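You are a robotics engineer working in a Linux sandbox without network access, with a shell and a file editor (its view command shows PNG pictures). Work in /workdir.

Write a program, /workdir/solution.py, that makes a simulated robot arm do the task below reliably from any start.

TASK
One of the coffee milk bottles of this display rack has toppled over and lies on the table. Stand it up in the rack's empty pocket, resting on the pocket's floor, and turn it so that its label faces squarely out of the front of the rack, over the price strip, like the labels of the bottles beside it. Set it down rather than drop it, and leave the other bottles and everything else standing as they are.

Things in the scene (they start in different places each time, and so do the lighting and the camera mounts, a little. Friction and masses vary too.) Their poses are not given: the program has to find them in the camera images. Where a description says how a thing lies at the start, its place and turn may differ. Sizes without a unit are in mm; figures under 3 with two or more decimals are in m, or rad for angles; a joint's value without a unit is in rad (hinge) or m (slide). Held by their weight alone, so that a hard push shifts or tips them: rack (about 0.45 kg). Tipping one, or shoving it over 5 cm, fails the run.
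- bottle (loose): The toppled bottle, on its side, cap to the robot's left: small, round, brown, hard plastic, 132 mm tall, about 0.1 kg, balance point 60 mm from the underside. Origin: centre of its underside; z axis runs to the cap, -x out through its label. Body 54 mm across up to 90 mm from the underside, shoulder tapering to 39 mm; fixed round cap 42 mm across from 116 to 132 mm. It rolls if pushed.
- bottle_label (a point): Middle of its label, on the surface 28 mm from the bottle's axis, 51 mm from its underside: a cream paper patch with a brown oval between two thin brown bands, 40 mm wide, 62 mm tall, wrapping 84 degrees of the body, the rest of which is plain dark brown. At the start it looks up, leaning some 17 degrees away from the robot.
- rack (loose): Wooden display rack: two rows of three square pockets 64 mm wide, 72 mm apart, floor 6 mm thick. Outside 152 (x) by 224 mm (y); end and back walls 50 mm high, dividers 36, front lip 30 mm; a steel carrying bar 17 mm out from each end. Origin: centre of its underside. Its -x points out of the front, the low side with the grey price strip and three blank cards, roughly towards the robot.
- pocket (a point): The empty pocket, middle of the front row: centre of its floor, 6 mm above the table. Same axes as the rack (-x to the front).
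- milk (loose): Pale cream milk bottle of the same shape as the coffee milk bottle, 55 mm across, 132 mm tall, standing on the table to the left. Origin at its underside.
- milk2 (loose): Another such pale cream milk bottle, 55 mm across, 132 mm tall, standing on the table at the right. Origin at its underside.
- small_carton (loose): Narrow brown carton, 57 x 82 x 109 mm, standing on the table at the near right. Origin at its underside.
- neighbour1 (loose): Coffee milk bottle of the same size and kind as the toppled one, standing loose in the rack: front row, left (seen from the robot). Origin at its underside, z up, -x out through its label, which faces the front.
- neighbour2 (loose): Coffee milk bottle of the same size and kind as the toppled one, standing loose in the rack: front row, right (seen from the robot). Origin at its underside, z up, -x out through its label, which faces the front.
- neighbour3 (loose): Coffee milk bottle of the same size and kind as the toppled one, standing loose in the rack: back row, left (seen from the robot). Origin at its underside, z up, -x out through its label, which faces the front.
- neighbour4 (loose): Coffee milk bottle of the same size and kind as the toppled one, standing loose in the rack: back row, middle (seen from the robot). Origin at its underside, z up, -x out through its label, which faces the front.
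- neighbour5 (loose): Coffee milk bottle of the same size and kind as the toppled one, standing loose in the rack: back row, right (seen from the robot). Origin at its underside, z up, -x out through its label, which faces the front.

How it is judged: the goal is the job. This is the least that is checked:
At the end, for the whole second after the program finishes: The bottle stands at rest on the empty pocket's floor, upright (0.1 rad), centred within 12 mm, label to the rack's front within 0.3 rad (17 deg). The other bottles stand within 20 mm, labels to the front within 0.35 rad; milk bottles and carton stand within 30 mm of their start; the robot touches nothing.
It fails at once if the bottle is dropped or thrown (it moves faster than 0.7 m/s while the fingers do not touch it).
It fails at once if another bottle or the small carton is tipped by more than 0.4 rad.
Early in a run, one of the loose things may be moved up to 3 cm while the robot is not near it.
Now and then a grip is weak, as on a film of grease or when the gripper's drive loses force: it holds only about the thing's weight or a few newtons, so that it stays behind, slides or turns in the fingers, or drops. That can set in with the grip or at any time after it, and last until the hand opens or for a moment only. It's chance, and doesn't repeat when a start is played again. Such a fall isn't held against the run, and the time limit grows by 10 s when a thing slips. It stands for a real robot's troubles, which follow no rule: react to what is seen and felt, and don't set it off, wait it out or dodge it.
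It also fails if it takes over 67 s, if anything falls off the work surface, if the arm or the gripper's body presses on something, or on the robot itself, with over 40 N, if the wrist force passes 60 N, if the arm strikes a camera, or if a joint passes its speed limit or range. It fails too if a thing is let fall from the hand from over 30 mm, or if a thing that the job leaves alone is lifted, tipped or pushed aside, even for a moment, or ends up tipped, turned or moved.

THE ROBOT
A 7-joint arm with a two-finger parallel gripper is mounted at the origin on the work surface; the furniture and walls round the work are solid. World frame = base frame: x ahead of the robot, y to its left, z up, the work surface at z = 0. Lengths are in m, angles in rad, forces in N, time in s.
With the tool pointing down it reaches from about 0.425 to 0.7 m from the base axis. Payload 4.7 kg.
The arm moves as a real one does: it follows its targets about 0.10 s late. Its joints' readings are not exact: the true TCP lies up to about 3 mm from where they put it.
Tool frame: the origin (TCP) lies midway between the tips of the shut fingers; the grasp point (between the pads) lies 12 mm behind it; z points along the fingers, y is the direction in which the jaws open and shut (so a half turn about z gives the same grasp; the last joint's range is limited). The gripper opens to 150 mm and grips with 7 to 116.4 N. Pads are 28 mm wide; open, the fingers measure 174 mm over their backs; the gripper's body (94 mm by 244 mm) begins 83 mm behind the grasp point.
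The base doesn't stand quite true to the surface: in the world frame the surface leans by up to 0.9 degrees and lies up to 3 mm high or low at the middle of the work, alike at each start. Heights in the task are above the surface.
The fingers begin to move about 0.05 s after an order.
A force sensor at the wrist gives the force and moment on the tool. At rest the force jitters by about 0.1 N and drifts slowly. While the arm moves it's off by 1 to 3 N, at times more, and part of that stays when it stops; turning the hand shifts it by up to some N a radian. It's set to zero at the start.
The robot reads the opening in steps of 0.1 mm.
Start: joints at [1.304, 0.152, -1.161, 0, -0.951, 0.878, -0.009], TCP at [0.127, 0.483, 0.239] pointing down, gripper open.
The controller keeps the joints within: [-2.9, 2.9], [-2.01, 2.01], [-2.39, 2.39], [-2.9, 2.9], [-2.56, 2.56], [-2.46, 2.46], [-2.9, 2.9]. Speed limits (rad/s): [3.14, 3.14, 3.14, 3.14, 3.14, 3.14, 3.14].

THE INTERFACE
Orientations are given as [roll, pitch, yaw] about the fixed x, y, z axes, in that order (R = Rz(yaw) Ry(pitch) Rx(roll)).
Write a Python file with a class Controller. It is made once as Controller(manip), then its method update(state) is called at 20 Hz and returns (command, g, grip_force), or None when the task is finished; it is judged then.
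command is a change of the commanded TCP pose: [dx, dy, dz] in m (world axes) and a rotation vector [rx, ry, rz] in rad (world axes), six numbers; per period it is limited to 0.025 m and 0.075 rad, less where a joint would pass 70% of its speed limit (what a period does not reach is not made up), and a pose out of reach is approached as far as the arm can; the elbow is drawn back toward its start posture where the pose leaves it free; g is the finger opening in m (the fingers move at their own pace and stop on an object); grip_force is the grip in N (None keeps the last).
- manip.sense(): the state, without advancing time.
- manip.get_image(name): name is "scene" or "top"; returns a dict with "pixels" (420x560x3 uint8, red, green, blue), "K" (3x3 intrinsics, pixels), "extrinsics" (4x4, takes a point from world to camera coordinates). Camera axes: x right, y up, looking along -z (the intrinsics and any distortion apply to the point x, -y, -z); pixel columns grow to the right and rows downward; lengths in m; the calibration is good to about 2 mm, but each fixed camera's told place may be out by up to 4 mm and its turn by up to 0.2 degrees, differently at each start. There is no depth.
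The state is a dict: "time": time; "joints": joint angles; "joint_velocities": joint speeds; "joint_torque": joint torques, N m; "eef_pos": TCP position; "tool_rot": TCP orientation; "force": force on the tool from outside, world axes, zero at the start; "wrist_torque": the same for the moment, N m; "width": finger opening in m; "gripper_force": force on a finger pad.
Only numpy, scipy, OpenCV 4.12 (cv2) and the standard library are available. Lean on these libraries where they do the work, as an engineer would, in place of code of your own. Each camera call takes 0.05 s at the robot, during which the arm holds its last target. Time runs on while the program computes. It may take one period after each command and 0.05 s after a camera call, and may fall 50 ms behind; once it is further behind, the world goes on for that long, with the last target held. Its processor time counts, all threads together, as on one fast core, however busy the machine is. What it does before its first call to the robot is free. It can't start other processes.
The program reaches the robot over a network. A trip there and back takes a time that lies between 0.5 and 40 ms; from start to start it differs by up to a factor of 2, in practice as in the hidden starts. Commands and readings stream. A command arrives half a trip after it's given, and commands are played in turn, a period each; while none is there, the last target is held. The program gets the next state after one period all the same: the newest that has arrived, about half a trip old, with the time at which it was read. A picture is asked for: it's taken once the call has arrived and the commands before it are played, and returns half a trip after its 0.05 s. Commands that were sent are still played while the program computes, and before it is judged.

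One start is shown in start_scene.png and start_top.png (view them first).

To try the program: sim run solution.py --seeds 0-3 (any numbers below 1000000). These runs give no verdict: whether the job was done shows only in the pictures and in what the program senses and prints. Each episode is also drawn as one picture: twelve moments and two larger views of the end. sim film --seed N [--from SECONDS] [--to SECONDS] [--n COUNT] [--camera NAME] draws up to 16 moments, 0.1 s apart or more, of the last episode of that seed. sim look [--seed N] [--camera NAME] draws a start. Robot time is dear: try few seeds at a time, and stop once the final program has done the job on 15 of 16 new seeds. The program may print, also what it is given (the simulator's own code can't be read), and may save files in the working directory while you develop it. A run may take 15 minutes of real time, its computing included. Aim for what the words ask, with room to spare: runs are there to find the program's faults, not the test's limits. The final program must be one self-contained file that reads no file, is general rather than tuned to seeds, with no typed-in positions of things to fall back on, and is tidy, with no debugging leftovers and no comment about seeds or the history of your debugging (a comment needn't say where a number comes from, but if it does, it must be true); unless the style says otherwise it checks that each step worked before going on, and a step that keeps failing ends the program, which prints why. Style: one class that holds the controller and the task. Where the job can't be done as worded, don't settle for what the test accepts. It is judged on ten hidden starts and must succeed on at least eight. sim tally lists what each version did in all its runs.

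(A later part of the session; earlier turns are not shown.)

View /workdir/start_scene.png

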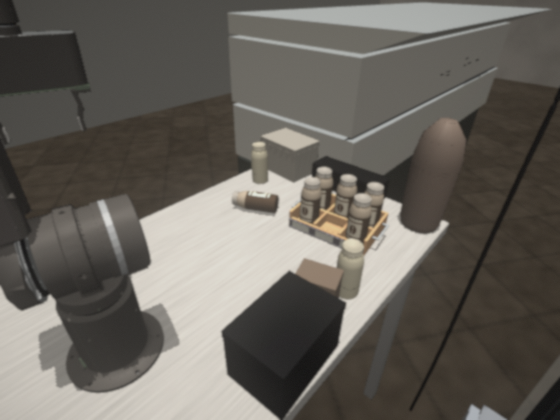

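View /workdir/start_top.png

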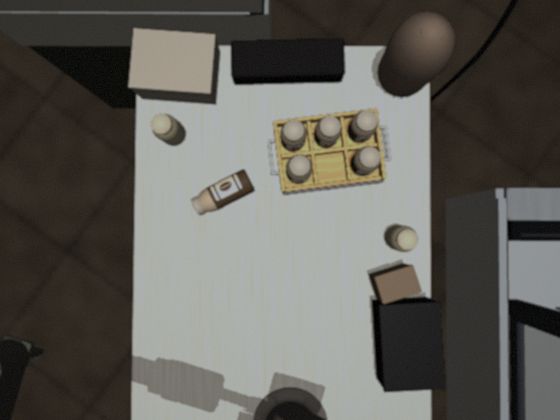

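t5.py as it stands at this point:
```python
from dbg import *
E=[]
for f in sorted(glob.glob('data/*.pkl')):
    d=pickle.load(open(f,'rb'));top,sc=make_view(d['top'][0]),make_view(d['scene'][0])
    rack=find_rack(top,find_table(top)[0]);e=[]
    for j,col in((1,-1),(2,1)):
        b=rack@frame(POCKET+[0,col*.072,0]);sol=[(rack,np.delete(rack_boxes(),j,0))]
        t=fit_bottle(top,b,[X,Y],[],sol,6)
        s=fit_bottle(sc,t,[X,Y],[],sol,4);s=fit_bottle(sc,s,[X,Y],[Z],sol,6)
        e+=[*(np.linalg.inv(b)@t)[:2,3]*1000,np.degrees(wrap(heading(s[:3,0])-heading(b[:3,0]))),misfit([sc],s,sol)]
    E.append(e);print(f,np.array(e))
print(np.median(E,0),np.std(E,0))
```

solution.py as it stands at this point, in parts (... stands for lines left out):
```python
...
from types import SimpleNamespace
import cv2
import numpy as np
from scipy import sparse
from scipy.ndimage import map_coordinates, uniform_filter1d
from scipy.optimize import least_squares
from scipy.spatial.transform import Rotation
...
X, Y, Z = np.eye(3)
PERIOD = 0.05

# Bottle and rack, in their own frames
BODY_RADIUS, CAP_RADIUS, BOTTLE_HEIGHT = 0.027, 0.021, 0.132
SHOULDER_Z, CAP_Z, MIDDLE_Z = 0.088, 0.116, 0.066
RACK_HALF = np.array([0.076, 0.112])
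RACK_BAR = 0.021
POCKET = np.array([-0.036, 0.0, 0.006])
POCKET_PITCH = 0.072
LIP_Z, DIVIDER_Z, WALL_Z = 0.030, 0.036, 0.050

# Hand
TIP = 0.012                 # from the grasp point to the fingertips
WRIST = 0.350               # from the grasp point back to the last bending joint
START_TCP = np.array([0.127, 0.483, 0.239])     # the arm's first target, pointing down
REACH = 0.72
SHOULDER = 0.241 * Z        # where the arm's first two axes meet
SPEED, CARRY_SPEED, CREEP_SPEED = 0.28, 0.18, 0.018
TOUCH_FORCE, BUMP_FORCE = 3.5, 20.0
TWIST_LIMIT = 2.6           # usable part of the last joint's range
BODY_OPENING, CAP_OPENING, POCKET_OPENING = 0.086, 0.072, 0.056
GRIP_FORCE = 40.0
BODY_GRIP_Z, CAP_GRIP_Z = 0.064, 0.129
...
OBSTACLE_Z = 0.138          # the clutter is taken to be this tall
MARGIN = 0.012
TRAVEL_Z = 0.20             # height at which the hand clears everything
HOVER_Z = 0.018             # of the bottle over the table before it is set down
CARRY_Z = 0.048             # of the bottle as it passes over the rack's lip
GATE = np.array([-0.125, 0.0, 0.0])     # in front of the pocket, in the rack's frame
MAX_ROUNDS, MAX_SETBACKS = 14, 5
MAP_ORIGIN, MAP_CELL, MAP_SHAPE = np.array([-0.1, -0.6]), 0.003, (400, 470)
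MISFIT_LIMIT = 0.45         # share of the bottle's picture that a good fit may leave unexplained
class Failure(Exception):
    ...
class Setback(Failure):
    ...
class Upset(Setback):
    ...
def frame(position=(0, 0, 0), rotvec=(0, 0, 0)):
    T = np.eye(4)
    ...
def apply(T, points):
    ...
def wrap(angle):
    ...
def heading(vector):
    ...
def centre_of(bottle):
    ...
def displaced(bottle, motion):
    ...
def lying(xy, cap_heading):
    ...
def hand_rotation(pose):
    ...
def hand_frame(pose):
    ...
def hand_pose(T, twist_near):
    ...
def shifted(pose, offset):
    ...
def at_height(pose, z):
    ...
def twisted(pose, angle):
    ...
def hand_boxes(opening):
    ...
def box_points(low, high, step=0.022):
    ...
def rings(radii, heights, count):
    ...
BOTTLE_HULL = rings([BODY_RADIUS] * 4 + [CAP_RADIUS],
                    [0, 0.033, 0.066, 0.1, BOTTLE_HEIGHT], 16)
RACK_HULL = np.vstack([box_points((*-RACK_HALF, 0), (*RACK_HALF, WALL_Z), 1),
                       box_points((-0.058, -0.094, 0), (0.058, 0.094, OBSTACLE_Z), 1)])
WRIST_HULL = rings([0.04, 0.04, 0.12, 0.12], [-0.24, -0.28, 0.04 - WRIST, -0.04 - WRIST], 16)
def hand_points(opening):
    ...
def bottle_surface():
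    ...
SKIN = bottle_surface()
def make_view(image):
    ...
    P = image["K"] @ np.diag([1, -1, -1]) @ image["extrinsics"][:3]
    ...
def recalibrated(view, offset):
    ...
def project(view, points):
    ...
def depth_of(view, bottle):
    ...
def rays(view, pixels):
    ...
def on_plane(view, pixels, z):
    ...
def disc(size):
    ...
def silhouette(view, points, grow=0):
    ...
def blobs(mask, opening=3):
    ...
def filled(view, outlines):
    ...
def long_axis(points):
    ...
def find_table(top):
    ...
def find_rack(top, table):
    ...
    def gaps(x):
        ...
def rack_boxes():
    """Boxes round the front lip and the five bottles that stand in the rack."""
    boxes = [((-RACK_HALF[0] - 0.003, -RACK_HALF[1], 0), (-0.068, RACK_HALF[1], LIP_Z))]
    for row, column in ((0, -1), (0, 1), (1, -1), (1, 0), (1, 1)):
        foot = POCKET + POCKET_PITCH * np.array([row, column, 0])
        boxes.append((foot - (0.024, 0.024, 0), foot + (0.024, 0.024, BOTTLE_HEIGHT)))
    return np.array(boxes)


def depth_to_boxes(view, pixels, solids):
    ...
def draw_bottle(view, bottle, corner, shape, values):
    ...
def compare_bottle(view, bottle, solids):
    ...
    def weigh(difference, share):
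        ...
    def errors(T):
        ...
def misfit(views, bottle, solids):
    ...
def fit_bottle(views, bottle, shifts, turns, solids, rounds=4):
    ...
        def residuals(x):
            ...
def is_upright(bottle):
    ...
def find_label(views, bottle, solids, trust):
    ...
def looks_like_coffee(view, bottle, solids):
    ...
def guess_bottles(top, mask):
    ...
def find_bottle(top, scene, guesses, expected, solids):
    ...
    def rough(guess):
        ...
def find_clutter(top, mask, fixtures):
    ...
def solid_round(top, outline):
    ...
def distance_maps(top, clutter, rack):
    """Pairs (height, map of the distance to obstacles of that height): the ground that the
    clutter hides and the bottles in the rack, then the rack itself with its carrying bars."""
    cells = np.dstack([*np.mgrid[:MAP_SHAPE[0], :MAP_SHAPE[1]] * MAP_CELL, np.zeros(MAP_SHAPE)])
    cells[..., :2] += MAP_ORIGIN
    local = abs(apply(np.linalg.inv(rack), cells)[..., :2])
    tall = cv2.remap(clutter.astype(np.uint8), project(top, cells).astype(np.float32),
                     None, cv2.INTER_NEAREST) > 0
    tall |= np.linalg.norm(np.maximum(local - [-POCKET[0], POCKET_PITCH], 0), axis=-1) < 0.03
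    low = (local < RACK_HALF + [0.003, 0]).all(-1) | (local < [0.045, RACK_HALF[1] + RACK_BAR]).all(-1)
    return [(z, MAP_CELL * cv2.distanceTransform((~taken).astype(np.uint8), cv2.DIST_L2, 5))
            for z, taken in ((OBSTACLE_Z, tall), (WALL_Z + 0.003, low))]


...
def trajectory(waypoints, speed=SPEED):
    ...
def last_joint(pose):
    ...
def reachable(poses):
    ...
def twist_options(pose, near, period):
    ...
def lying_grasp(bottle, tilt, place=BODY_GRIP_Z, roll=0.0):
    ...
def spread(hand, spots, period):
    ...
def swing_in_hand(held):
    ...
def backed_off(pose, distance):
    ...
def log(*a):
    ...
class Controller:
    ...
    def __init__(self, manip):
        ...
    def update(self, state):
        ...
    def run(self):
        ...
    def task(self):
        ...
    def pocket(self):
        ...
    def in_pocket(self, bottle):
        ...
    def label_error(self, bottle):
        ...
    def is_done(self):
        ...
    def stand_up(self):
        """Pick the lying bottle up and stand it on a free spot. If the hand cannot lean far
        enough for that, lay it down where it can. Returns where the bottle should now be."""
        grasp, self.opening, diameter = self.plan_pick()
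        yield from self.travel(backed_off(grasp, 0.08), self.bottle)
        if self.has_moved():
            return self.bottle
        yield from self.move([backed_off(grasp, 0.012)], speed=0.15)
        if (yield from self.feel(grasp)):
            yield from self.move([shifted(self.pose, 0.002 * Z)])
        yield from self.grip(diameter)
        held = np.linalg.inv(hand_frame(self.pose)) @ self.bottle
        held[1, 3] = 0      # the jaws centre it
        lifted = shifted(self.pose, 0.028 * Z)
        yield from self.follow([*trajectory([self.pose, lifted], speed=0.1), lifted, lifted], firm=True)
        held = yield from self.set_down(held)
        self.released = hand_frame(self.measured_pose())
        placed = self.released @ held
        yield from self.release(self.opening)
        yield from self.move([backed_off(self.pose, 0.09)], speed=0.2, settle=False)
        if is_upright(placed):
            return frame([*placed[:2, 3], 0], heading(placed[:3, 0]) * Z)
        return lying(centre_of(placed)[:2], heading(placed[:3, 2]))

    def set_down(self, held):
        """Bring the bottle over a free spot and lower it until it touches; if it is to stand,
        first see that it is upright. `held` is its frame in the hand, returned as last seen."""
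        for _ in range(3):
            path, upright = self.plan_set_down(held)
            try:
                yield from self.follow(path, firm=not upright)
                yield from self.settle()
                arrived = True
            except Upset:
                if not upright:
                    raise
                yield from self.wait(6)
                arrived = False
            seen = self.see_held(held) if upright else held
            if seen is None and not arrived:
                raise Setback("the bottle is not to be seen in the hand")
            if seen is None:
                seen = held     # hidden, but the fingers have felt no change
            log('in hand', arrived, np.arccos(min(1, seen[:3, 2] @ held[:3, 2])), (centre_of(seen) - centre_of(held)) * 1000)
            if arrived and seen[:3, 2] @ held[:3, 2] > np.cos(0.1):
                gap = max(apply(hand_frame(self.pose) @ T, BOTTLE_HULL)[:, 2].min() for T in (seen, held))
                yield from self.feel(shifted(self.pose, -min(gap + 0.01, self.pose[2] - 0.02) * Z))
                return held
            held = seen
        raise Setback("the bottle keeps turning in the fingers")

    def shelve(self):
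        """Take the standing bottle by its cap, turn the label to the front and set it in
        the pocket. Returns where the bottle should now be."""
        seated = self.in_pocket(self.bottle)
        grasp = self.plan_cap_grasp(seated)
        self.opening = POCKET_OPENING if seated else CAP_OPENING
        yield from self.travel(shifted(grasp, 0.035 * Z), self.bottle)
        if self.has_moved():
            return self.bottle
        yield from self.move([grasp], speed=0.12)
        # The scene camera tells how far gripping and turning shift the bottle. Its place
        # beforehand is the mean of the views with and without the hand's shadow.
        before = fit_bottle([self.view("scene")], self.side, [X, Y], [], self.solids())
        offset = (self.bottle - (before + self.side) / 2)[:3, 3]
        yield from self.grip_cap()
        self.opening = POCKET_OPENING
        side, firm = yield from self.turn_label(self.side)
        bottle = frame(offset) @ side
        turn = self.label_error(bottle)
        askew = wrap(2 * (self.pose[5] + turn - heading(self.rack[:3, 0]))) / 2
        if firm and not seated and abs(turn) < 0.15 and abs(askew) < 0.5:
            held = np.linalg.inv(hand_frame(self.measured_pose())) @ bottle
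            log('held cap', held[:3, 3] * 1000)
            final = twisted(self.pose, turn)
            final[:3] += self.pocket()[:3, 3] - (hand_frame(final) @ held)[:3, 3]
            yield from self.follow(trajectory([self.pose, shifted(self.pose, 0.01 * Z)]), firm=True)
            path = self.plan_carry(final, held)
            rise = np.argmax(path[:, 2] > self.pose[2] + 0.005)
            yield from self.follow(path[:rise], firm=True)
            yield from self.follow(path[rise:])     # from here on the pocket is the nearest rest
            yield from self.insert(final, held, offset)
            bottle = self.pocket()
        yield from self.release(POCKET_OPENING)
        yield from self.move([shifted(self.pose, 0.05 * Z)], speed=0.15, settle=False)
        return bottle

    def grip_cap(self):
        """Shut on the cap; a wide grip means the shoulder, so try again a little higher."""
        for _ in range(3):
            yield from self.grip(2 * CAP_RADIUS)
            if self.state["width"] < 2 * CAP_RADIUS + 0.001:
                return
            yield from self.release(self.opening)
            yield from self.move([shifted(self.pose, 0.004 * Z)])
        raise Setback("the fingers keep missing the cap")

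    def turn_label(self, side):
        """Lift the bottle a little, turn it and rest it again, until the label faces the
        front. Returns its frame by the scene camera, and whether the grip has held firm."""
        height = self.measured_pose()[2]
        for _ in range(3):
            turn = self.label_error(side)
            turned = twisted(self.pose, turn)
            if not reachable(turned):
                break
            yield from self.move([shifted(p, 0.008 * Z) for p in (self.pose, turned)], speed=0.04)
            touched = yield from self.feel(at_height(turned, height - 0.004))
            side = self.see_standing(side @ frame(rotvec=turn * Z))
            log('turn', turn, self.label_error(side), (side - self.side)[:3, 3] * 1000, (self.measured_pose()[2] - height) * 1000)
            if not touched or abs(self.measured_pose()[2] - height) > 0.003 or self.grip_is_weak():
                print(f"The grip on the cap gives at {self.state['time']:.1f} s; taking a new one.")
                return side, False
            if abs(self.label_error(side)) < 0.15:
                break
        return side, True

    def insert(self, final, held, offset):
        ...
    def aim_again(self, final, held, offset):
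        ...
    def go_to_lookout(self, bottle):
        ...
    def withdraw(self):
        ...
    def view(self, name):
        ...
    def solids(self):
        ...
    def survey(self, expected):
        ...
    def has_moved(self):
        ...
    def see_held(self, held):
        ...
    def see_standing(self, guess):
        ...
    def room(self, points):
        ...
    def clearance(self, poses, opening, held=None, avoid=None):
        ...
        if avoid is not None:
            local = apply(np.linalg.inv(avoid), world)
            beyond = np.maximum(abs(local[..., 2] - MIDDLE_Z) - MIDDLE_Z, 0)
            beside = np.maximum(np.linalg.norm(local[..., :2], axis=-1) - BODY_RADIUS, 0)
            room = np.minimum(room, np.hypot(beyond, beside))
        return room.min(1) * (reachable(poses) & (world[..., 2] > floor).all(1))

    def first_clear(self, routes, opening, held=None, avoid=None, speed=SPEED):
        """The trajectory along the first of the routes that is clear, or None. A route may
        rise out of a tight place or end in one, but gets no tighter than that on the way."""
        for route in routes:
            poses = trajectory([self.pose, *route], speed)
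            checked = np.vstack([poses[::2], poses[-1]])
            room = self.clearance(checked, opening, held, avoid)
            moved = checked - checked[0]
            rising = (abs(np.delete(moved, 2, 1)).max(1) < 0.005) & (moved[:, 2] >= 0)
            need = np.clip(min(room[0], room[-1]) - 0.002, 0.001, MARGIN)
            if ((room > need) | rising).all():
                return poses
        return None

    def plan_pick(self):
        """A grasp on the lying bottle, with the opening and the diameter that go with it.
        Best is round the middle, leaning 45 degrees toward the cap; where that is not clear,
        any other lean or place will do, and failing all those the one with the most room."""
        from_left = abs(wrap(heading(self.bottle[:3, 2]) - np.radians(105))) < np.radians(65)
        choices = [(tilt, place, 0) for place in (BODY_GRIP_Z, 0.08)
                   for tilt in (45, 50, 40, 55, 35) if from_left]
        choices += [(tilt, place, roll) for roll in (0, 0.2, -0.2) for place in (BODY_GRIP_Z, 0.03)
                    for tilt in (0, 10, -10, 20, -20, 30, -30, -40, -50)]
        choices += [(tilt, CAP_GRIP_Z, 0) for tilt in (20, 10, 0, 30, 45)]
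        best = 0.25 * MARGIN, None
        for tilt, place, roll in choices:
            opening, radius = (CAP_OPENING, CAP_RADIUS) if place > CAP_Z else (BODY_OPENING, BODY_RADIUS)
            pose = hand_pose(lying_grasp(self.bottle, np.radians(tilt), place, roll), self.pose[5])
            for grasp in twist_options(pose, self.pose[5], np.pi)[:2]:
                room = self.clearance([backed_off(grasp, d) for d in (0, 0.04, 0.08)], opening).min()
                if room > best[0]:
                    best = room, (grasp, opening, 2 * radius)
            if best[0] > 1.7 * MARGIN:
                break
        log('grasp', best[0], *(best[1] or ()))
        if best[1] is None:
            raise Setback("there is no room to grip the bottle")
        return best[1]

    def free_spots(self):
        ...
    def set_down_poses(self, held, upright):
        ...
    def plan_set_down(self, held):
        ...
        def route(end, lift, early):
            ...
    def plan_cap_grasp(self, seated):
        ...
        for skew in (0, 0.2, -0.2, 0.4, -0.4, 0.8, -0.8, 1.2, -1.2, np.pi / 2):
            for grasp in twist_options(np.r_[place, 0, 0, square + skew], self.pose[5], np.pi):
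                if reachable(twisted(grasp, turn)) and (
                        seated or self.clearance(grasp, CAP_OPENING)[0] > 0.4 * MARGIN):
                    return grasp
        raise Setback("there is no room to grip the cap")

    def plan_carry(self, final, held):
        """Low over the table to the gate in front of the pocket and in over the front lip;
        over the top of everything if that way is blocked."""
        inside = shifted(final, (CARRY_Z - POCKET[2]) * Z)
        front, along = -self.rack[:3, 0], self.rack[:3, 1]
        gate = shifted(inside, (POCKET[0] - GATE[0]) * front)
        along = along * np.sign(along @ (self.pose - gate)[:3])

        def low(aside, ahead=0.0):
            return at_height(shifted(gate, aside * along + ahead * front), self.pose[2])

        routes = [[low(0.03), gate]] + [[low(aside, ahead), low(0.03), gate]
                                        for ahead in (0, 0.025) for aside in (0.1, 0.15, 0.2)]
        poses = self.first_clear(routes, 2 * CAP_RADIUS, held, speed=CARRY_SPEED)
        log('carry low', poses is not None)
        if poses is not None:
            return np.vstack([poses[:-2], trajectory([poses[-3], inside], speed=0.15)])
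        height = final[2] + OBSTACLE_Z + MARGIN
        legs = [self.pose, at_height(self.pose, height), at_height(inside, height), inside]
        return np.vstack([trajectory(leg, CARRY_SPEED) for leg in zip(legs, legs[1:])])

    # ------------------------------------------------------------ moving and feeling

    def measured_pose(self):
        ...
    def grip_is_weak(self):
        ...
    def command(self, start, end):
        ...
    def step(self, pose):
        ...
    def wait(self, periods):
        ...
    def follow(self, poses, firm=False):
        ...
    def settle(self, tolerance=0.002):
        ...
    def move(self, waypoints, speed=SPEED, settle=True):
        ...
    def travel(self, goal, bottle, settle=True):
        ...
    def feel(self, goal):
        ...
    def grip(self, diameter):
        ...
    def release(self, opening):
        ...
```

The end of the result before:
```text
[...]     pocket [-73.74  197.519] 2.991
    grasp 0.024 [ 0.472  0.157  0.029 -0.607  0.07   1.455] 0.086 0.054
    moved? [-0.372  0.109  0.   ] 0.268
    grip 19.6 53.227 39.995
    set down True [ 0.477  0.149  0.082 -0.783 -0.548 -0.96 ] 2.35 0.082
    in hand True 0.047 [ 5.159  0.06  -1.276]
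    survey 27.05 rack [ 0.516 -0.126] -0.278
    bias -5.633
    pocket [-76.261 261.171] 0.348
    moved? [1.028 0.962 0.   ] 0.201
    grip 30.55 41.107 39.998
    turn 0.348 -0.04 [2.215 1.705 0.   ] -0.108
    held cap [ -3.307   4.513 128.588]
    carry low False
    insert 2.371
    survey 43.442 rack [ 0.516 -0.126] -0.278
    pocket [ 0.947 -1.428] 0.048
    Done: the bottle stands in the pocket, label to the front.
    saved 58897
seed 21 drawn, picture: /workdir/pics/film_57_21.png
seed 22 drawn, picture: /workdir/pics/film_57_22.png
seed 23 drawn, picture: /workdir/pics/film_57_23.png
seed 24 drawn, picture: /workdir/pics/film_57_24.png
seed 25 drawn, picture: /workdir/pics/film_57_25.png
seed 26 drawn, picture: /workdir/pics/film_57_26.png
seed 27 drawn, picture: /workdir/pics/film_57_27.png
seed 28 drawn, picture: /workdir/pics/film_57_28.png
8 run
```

```bash
cd /workdir && cat dbg.py | head -20; cat > t11.py <<'E'
import solution as S,pickle,sys,cv2
from solution import *
S.log=lambda *a:None
np.set_printoptions(precision=3,suppress=True,linewidth=170)
tiles=[]
for k in sys.argv[1:]:
    r=pickle.load(open(f'runs/r{k}.pkl','rb'));ims=r['im']
    class M:
        def get_image(s,n): s.i+=1; return ims[s.i-1][1]
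    m=M();c=Controller(m)
    tops=[i for i,x in enumerate(ims) if x[0]=='top' and ims[i+1][0]=='scene' and (i==0 or ims[i-1][2]['time']!=x[2]['time'])][:-1]
    for i in tops:
        m.i=i;c.state=ims[i][2];c.pose=ims[i][3]
        try:c.survey(None)
        except Setback as e: print('FAIL',e)
    gate=apply(c.rack,GATE)
    print(k,'gate',gate,'room',[round(float(c.room(apply(c.rack,[[x,0,0.06]]))[0]),3) for x in (-.105,-.115,-.125)])
    im=ims[tops[-1]][1];top=make_view(im);px=im['pixels'][...,::-1].copy()
    px[c.clutter]=px[c.clutter]//2+np.array([0,0,100],np.uint8)
    cv2.polylines(px,[project(top,apply(c.rack,rings([.027],[0],24)+GATE)).astype(np.int32)],True,(0,255,0))
    tiles.append(cv2.resize(px[60:360,130:460],None,fx=1.8,fy=1.8))
cv2.imwrite('t.png',np.vstack([np.hstack(tiles[:2]),np.hstack(tiles[2:4])]))
E
python t11.py 19637 60873 58755 58897
```

View /workdir/t.png

```text
import numpy as np,cv2,pickle,glob
np.set_printoptions(precision=3,suppress=True,linewidth=170)
src=open('solution.py').read().replace("    left = (terms","    global DBG; DBG=(window,used,(terms @ gains).reshape(-1, 3)+(1-cover)*backdrop,gains)\n    left = (terms")
exec(src)
def dbg(v,b,sol=[],W=56,H=76):
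    m=compare_bottle(v,b,sol)[1];w,u,p,g=DBG
    q=w.reshape(-1,3).copy()*.5;q[u]=p;q=q.reshape(w.shape);e=(.5+2*(w-q))*u.reshape(w.shape[:2])[...,None]
    o=[]
    for x in(w,q,e):
        c=np.zeros((H,W,3));x=x[:H,:W];c[:x.shape[0],:x.shape[1]]=x;o.append(c)
    return cv2.resize(np.clip(np.hstack(o)[...,::-1]*190,0,255).astype(np.uint8),None,fx=3,fy=3,interpolation=cv2.INTER_NEAREST)
19637 gate [ 0.423 -0.168  0.   ] room [0.028, 0.03, 0.025]
60873 gate [ 0.452 -0.108  0.   ] room [0.026, 0.017, 0.009]
58755 gate [ 0.395 -0.098  0.   ] room [0.022, 0.017, 0.012]
58897 gate [ 0.396 -0.092  0.   ] room [0.028, 0.034, 0.025]
```

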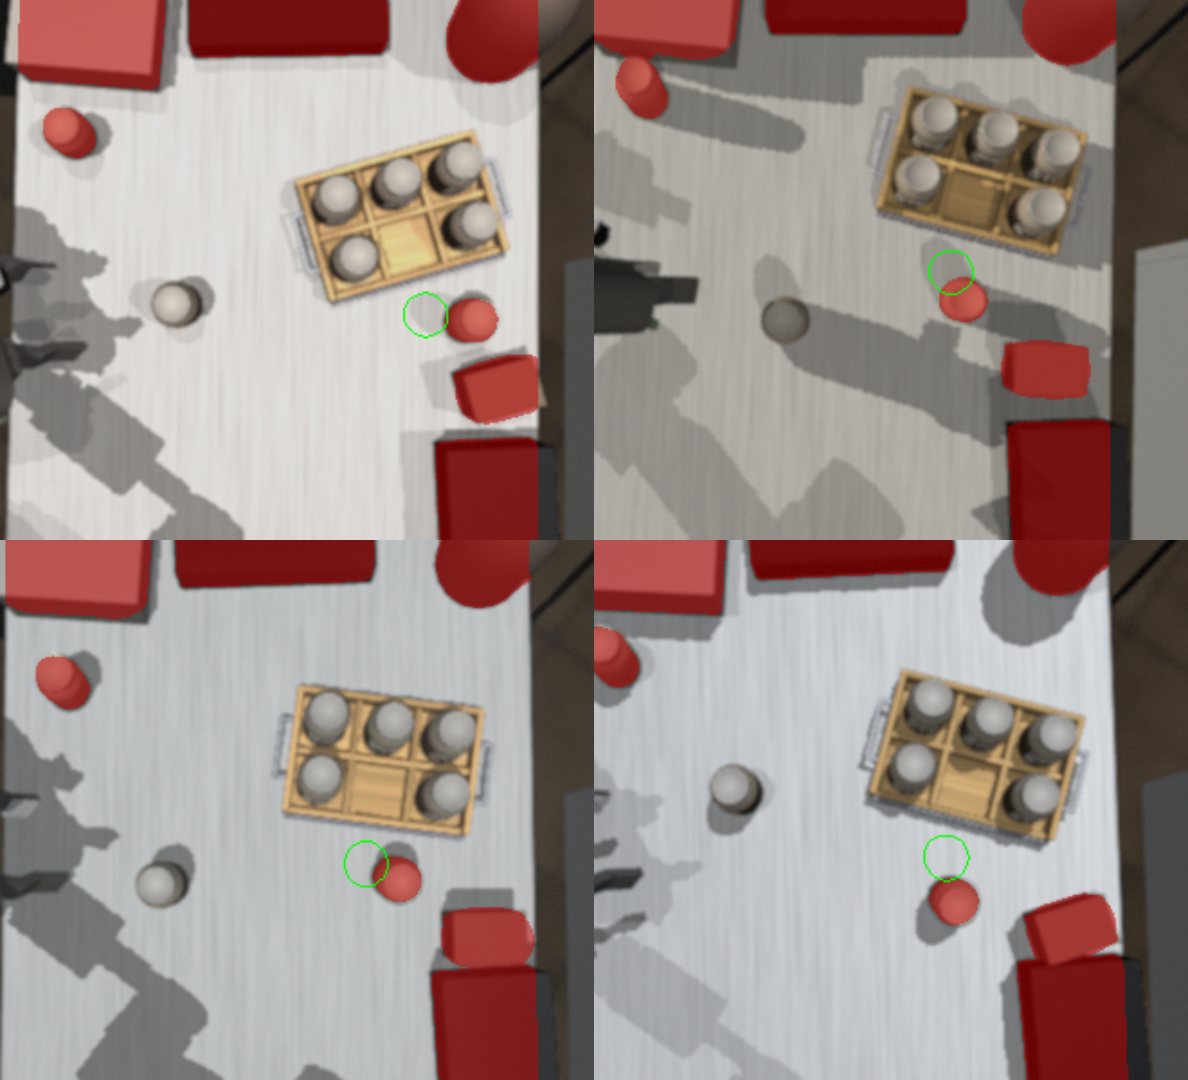

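```bash
cd /workdir && cp solution.py solution_v4.py && cat > p2.py <<'E'
s=open('solution.py').read()
def rep(a,b):
    global s
    assert s.count(a)==1,(s.count(a),a)
    s=s.replace(a,b)
rep('''    clutter hides and the bottles in the rack, then the rack itself with its carrying bars."""''',
    '''    clutter hides and the bottles in the rack, the rack's walls and bars, and the rest of it."""''')
rep('''    local = abs(apply(np.linalg.inv(rack), cells)[..., :2])
''','''    x, y, _ = np.moveaxis(apply(np.linalg.inv(rack), cells), -1, 0)
    local = abs(np.dstack([x, y]))
''')
rep('''    return [(z, MAP_CELL * cv2.distanceTransform((~taken).astype(np.uint8), cv2.DIST_L2, 5))
            for z, taken in ((OBSTACLE_Z, tall), (WALL_Z + 0.003, low))]''',
'''    walls = low & ((x > RACK_HALF[0] - 0.01) | (abs(y) > RACK_HALF[1] - 0.01))
    return [(z, MAP_CELL * cv2.distanceTransform((~taken).astype(np.uint8), cv2.DIST_L2, 5))
            for z, taken in ((OBSTACLE_Z, tall), (WALL_Z + 0.003, walls), (DIVIDER_Z, low))]''')
# twist
rep('''                if room > best[0]:
                    best = room, (grasp, opening, 2 * radius)
            if best[0] > 1.7 * MARGIN:
                break
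        log('grasp', best[0], *(best[1] or ()))
''','''                if room > 1.7 * MARGIN:
                    log('grasp', room, grasp)
                    return grasp, opening, 2 * radius
                if room > best[0]:
                    best = room, (grasp, opening, 2 * radius)
        log('grasp', best[0], *(best[1] or ()))
''')
# carry
a=s.index('    def plan_carry');b=s.index("        height = final[2] + OBSTACLE_Z")
s=s[:a]+'''    def plan_carry(self, final, held):
        """Low over the table to a gate in front of the pocket and in over the front lip, on a
        slant if something stands near; over the top of everything if those ways are blocked."""
        inside = shifted(final, (CARRY_Z - POCKET[2]) * Z)
        front, along = -self.rack[:3, 0], self.rack[:3, 1]
        along = along * np.sign(along @ (self.pose - inside)[:3])
        gates = [shifted(inside, (POCKET[0] - GATE[0]) * front + aside * along)
                 for aside in (0, 0.03, 0.055)]
        gates.sort(key=lambda gate: -min(self.clearance(gate, 2 * CAP_RADIUS, held)[0], 0.02))
        detours = [[]] + [[aside * along + ahead * front]
                          for ahead in (0, 0.025) for aside in (0.1, 0.15, 0.2)]
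        routes = ([*(at_height(shifted(gate, way), self.pose[2]) for way in [*detour, 0.03 * along]),
                   gate, shifted(inside, 0.04 * front), inside]
                  for gate in gates for detour in detours)
        poses = self.first_clear(routes, 2 * CAP_RADIUS, held, speed=0.15, least=0.8 * MARGIN)
        log('carry low', poses is not None)
        if poses is not None:
            return poses
'''+s[b:]
rep('''    def first_clear(self, routes, opening, held=None, avoid=None, speed=SPEED):
        """The trajectory along the first of the routes that is clear, or None. A route may
        rise out of a tight place or end in one, but gets no tighter than that on the way."""''',
'''    def first_clear(self, routes, opening, held=None, avoid=None, speed=SPEED, least=0.001):
        """The trajectory along the first of the routes that is clear, or None. A route may rise
        out of a tight place or end in one, but gets no tighter than that, or than `least`."""''')
rep("- 0.002, 0.001, MARGIN)","- 0.002, least, MARGIN)")
# pick with regrip
rep('''        yield from self.grip(diameter)
        held = np.linalg.inv(hand_frame(self.pose)) @ self.bottle
        held[1, 3] = 0      # the jaws centre it
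        lifted = shifted(self.pose, 0.028 * Z)
        yield from self.follow([*trajectory([self.pose, lifted], speed=0.1), lifted, lifted], firm=True)
        held = yield from self.set_down(held)
''','''        held = np.linalg.inv(hand_frame(self.pose)) @ self.bottle
        held[1, 3] = 0      # the jaws centre it
        yield from self.pick_up(diameter)
        held = yield from self.set_down(held)
''')
rep('''    def set_down(self, held):''','''    def pick_up(self, diameter):
        """Grip the lying bottle and lift it. If the grip is weak, lay it back and grip again."""
        grasp, lifted = self.pose, shifted(self.pose, 0.028 * Z)
        for _ in range(3):
            yield from self.grip(diameter)
            try:
                yield from self.follow(trajectory([grasp, lifted], speed=0.1), firm=True)
                return
            except Upset:
                if not self.grip_is_weak():
                    raise
            print(f"The grip on the body gives at {self.state['time']:.1f} s; taking a new one.")
            yield from self.feel(shifted(grasp, -0.001 * Z))
            yield from self.release(diameter + 0.02)
            yield from self.move([grasp])
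        raise Setback("the grip on the body keeps giving")

    def set_down(self, held):''')
rep('''        yield from self.grip_cap()
        self.opening = POCKET_OPENING
        side, firm = yield from self.turn_label(self.side)
        bottle = frame(offset) @ side
        turn = self.label_error(bottle)
        askew = wrap(2 * (self.pose[5] + turn - heading(self.rack[:3, 0]))) / 2
        if firm and not seated''','''        bottle = yield from self.take_by_cap(offset)
        turn = self.label_error(bottle)
        askew = wrap(2 * (self.pose[5] + turn - heading(self.rack[:3, 0]))) / 2
        if not seated''')
rep('''    def grip_cap(self):''','''    def take_by_cap(self, offset):
        """Grip the cap and turn the label to the front, with a new grip if that one gives.
        Returns the bottle's frame, for which `offset` is added to the scene camera's places."""
        side = self.side
        for _ in range(3):
            yield from self.grip_cap()
            side, firm = yield from self.turn_label(side)
            if firm:
                return frame(offset) @ side
            print(f"The grip on the cap gives at {self.state['time']:.1f} s; taking a new one.")
            yield from self.release(self.opening)
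            yield from self.wait(4)
            side = self.see_standing(side)
            cap = apply(side, CAP_GRIP_Z * Z) + offset + self.bias
            log('regrip', (cap - self.pose[:3]) * 1000)
            if np.linalg.norm((cap - self.pose[:3])[:2]) > 0.008:
                raise Setback("the bottle is no longer between the fingers")
            yield from self.move([np.r_[cap, self.pose[3:]]], speed=0.05)
        raise Setback("the grip on the cap keeps giving")

    def grip_cap(self):''')
rep('''            if not touched or abs(self.measured_pose()[2] - height) > 0.003 or self.grip_is_weak():
                print(f"The grip on the cap gives at {self.state['time']:.1f} s; taking a new one.")
''','''            if not touched or abs(self.measured_pose()[2] - height) > 0.003 or self.grip_is_weak():
''')
rep('''        for _ in range(3):
            turn = self.label_error(side)
            turned''','''        for _ in range(3):
            if self.grip_is_weak():
                return side, False
            turn = self.label_error(side)
            turned''')
open('solution.py','w').write(s)
E
python p2.py && cat > t12.py <<'E'
# offline: carry plans on stored starts
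import solution as S,pickle,glob,time
from solution import *
msgs=[]
S.log=lambda *a: msgs.append(a)
np.set_printoptions(precision=3,suppress=True,linewidth=170)
def go(c,name):
    c.pose=np.array([.45,.2,.06,-.77,0,1.4]);spots,costs=c.free_spots();sp=spots[costs.argmin()]
    yaw=heading(c.rack[:3,0]);c.pose=np.r_[sp[:2],.139,0,0,yaw]
    held=np.linalg.inv(hand_frame(c.pose))@frame([*sp[:2],.01],yaw*Z)
    final=c.pose.copy();final[:3]+=c.pocket()[:3,3]-(hand_frame(final)@held)[:3,3]
    t=time.process_time();p=c.plan_carry(final,held);t=time.process_time()-t
    mp=c.maps;r=c.clearance(p,.042,held).min();c.maps=mp[:1];rt=c.clearance(p,.042,held);c.maps=mp
    l=apply(np.linalg.inv(c.rack),p[:,:3]);i=np.argmax(l[:,2]>.172)
    print(name,msgs[-1],'t %.2f dur %.1f room %.3f tall %.3f end %.3f'%(t,len(p)*.05,r,rt.min(),rt[-1]),l[i])
for f in sorted(glob.glob('data/*.pkl')):
    d=pickle.load(open(f,'rb'))
    class M:
        def get_image(s,n): return d[n][0]
    c=Controller(M());c.state=d['st'];c.pose=c.measured_pose();c.survey(None);go(c,f)
for k in '19637 60873 58755 58897'.split():
    ims=pickle.load(open(f'runs/r{k}.pkl','rb'))['im']
    class M:
        def get_image(s,n): return ims[n=='scene'][1]
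    c=Controller(M());c.state=ims[0][2];c.pose=ims[0][3];c.survey(None);go(c,k)
E
python t12.py
```

```text
data/s0.pkl ('carry low', False) t 0.07 dur 4.2 room 0.000 tall 0.000 end 0.000 [-0.228  0.168  0.175]
data/s1.pkl ('carry low', False) t 0.07 dur 4.2 room 0.000 tall 0.000 end 0.000 [-0.145  0.252  0.175]
data/s2.pkl ('carry low', False) t 0.07 dur 4.5 room 0.000 tall 0.000 end 0.000 [-0.123  0.303  0.175]
data/s3.pkl ('carry low', False) t 0.08 dur 3.8 room 0.000 tall 0.000 end 0.000 [-0.216  0.067  0.175]
data/s4.pkl ('carry low', False) t 0.08 dur 3.8 room 0.000 tall 0.000 end 0.000 [-0.194  0.108  0.175]
data/s5.pkl ('carry low', False) t 0.07 dur 4.2 room 0.000 tall 0.000 end 0.000 [-0.233  0.169  0.175]
data/t10386.pkl ('carry low', False) t 0.07 dur 4.0 room 0.000 tall 0.000 end 0.000 [-0.234  0.118  0.175]
data/t10523.pkl ('carry low', False) t 0.07 dur 4.2 room 0.000 tall 0.000 end 0.000 [-0.214  0.193  0.175]
data/t12679.pkl ('carry low', False) t 0.07 dur 4.1 room 0.000 tall 0.000 end 0.000 [-0.228  0.161  0.175]
data/t19637.pkl ('carry low', False) t 0.08 dur 4.4 room 0.000 tall 0.000 end 0.000 [-0.007  0.287  0.175]
data/t38205.pkl ('carry low', False) t 0.07 dur 4.2 room 0.000 tall 0.000 end 0.000 [-0.183  0.234  0.175]
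data/t3883.pkl ('carry low', False) t 0.08 dur 4.4 room 0.000 tall 0.000 end 0.000 [-0.209  0.233  0.175]
data/t41913.pkl ('carry low', False) t 0.09 dur 4.4 room 0.000 tall 0.000 end 0.000 [-0.044  0.294  0.175]
data/t42651.pkl ('carry low', False) t 0.07 dur 4.2 room 0.000 tall 0.000 end 0.000 [-0.2    0.206  0.175]
data/t55827.pkl ('carry low', False) t 0.08 dur 4.2 room 0.000 tall 0.000 end 0.000 [-0.137  0.247  0.175]
data/t60873.pkl ('carry low', False) t 0.07 dur 4.3 room 0.000 tall 0.000 end 0.000 [-0.181  0.242  0.175]
data/t61972.pkl ('carry low', False) t 0.07 dur 3.9 room 0.000 tall 0.000 end 0.000 [-0.189  0.146  0.175]
data/t63326.pkl ('carry low', False) t 0.09 dur 4.4 room 0.000 tall 0.000 end 0.000 [-0.03   0.305  0.175]
data/t63406.pkl ('carry low', False) t 0.08 dur 4.0 room 0.000 tall 0.000 end 0.000 [-0.239  0.108  0.175]
data/t65222.pkl ('carry low', False) t 0.07 dur 4.4 room 0.000 tall 0.000 end 0.000 [-0.191  0.243  0.175]
data/t688.pkl ('carry low', False) t 0.07 dur 4.1 room 0.000 tall 0.000 end 0.000 [-0.208  0.173  0.175]
data/t81655.pkl ('carry low', False) t 0.06 dur 4.2 room 0.000 tall 0.000 end 0.000 [-0.174  0.222  0.175]
data/t89287.pkl ('carry low', False) t 0.07 dur 4.0 room 0.000 tall 0.000 end 0.000 [-0.223  0.121  0.175]
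data/t92439.pkl ('carry low', False) t 0.08 dur 4.5 room 0.000 tall 0.000 end 0.000 [-0.094  0.308  0.175]
19637 ('carry low', False) t 0.07 dur 4.4 room 0.000 tall 0.000 end 0.000 [-0.007  0.287  0.175]
60873 ('carry low', False) t 0.07 dur 4.3 room 0.000 tall 0.000 end 0.000 [-0.181  0.242  0.175]
58755 ('carry low', False) t 0.08 dur 4.2 room 0.000 tall 0.000 end 0.000 [-0.156  0.246  0.175]
58897 ('carry low', False) t 0.08 dur 4.3 room 0.000 tall 0.000 end 0.000 [-0.189  0.233  0.175]
```

```bash
cd /workdir && cat > p3.py <<'E'
s=open('solution.py').read()
def rep(a,b):
    global s
    assert s.count(a)==1,(s.count(a),a)
    s=s.replace(a,b)
rep('''    local = abs(np.dstack([x, y]))
''','')
rep('''    tall |= np.linalg.norm(np.maximum(local - [-POCKET[0], POCKET_PITCH], 0), axis=-1) < 0.03
    low = (local < RACK_HALF + [0.003, 0]).all(-1) | (local < [0.045, RACK_HALF[1] + RACK_BAR]).all(-1)
''','''    for foot in NEIGHBOURS:
        tall |= np.hypot(x - foot[0], y - foot[1]) < BODY_RADIUS + 0.004
    low = ((abs(x) < RACK_HALF[0] + 0.003)
           & (abs(y) < RACK_HALF[1] + RACK_BAR * (abs(x) < 0.045)))
''')
rep('''POCKET_PITCH = 0.072
''','''NEIGHBOURS = POCKET + 0.072 * np.array([(0, -1, 0), (0, 1, 0), (1, -1, 0), (1, 0, 0), (1, 1, 0)])
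''')
rep('''    for row, column in ((0, -1), (0, 1), (1, -1), (1, 0), (1, 1)):
        foot = POCKET + POCKET_PITCH * np.array([row, column, 0])
''','''    for foot in NEIGHBOURS:
''')
open('solution.py','w').write(s)
E
python p3.py; grep -n POCKET_PITCH solution.py; python t12.py
```

```text
data/s0.pkl ('carry low', True) t 0.01 dur 2.5 room 0.012 tall 0.015 end 0.015 [-0.117  0.002  0.175]
data/s1.pkl ('carry low', True) t 0.01 dur 2.8 room 0.012 tall 0.015 end 0.015 [-0.12   0.003  0.173]
data/s2.pkl ('carry low', True) t 0.01 dur 3.2 room 0.012 tall 0.016 end 0.016 [-0.119  0.003  0.174]
data/s3.pkl ('carry low', True) t 0.00 dur 2.0 room 0.012 tall 0.015 end 0.015 [-0.118  0.002  0.174]
data/s4.pkl ('carry low', True) t 0.00 dur 2.1 room 0.012 tall 0.015 end 0.015 [-0.117  0.002  0.175]
data/s5.pkl ('carry low', True) t 0.01 dur 2.5 room 0.012 tall 0.014 end 0.014 [-0.12   0.003  0.173]
data/t10386.pkl ('carry low', True) t 0.00 dur 2.3 room 0.012 tall 0.015 end 0.015 [-0.121  0.004  0.172]
data/t10523.pkl ('carry low', True) t 0.01 dur 2.6 room 0.012 tall 0.015 end 0.015 [-0.121  0.004  0.172]
data/t12679.pkl ('carry low', True) t 0.00 dur 2.5 room 0.012 tall 0.015 end 0.015 [-0.118  0.002  0.174]
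data/t19637.pkl ('carry low', True) t 0.01 dur 3.2 room 0.012 tall 0.015 end 0.015 [-0.121  0.03   0.173]
data/t38205.pkl ('carry low', True) t 0.01 dur 2.8 room 0.012 tall 0.014 end 0.014 [-0.119  0.003  0.174]
data/t3883.pkl ('carry low', True) t 0.01 dur 2.8 room 0.012 tall 0.015 end 0.015 [-0.119  0.003  0.174]
data/t41913.pkl ('carry low', False) t 0.07 dur 4.4 room 0.012 tall 0.014 end 0.014 [-0.044  0.294  0.175]
data/t42651.pkl ('carry low', True) t 0.01 dur 2.6 room 0.012 tall 0.015 end 0.015 [-0.12   0.003  0.173]
data/t55827.pkl ('carry low', False) t 0.06 dur 4.2 room 0.012 tall 0.015 end 0.015 [-0.137  0.247  0.175]
data/t60873.pkl ('carry low', True) t 0.01 dur 2.6 room 0.012 tall 0.015 end 0.015 [-0.121  0.053  0.174]
data/t61972.pkl ('carry low', True) t 0.00 dur 2.2 room 0.012 tall 0.015 end 0.015 [-0.12   0.003  0.173]
data/t63326.pkl ('carry low', True) t 0.01 dur 3.2 room 0.012 tall 0.014 end 0.014 [-0.12   0.052  0.174]
data/t63406.pkl ('carry low', True) t 0.00 dur 2.2 room 0.012 tall 0.016 end 0.016 [-0.12   0.003  0.173]
data/t65222.pkl ('carry low', True) t 0.01 dur 2.9 room 0.012 tall 0.015 end 0.015 [-0.121  0.004  0.172]
data/t688.pkl ('carry low', True) t 0.00 dur 2.5 room 0.012 tall 0.014 end 0.014 [-0.118  0.002  0.174]
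data/t81655.pkl ('carry low', True) t 0.01 dur 2.7 room 0.012 tall 0.014 end 0.014 [-0.119  0.003  0.173]
data/t89287.pkl ('carry low', True) t 0.00 dur 2.2 room 0.012 tall 0.014 end 0.014 [-0.117  0.002  0.175]
data/t92439.pkl ('carry low', False) t 0.07 dur 4.5 room 0.012 tall 0.014 end 0.014 [-0.094  0.308  0.175]
19637 ('carry low', True) t 0.01 dur 3.2 room 0.012 tall 0.015 end 0.015 [-0.121  0.03   0.173]
60873 ('carry low', True) t 0.01 dur 2.6 room 0.012 tall 0.015 end 0.015 [-0.121  0.053  0.174]
58755 ('carry low', True) t 0.01 dur 2.6 room 0.012 tall 0.014 end 0.014 [-0.122  0.056  0.172]
58897 ('carry low', True) t 0.00 dur 2.6 room 0.012 tall 0.014 end 0.014 [-0.122  0.054  0.173]
```

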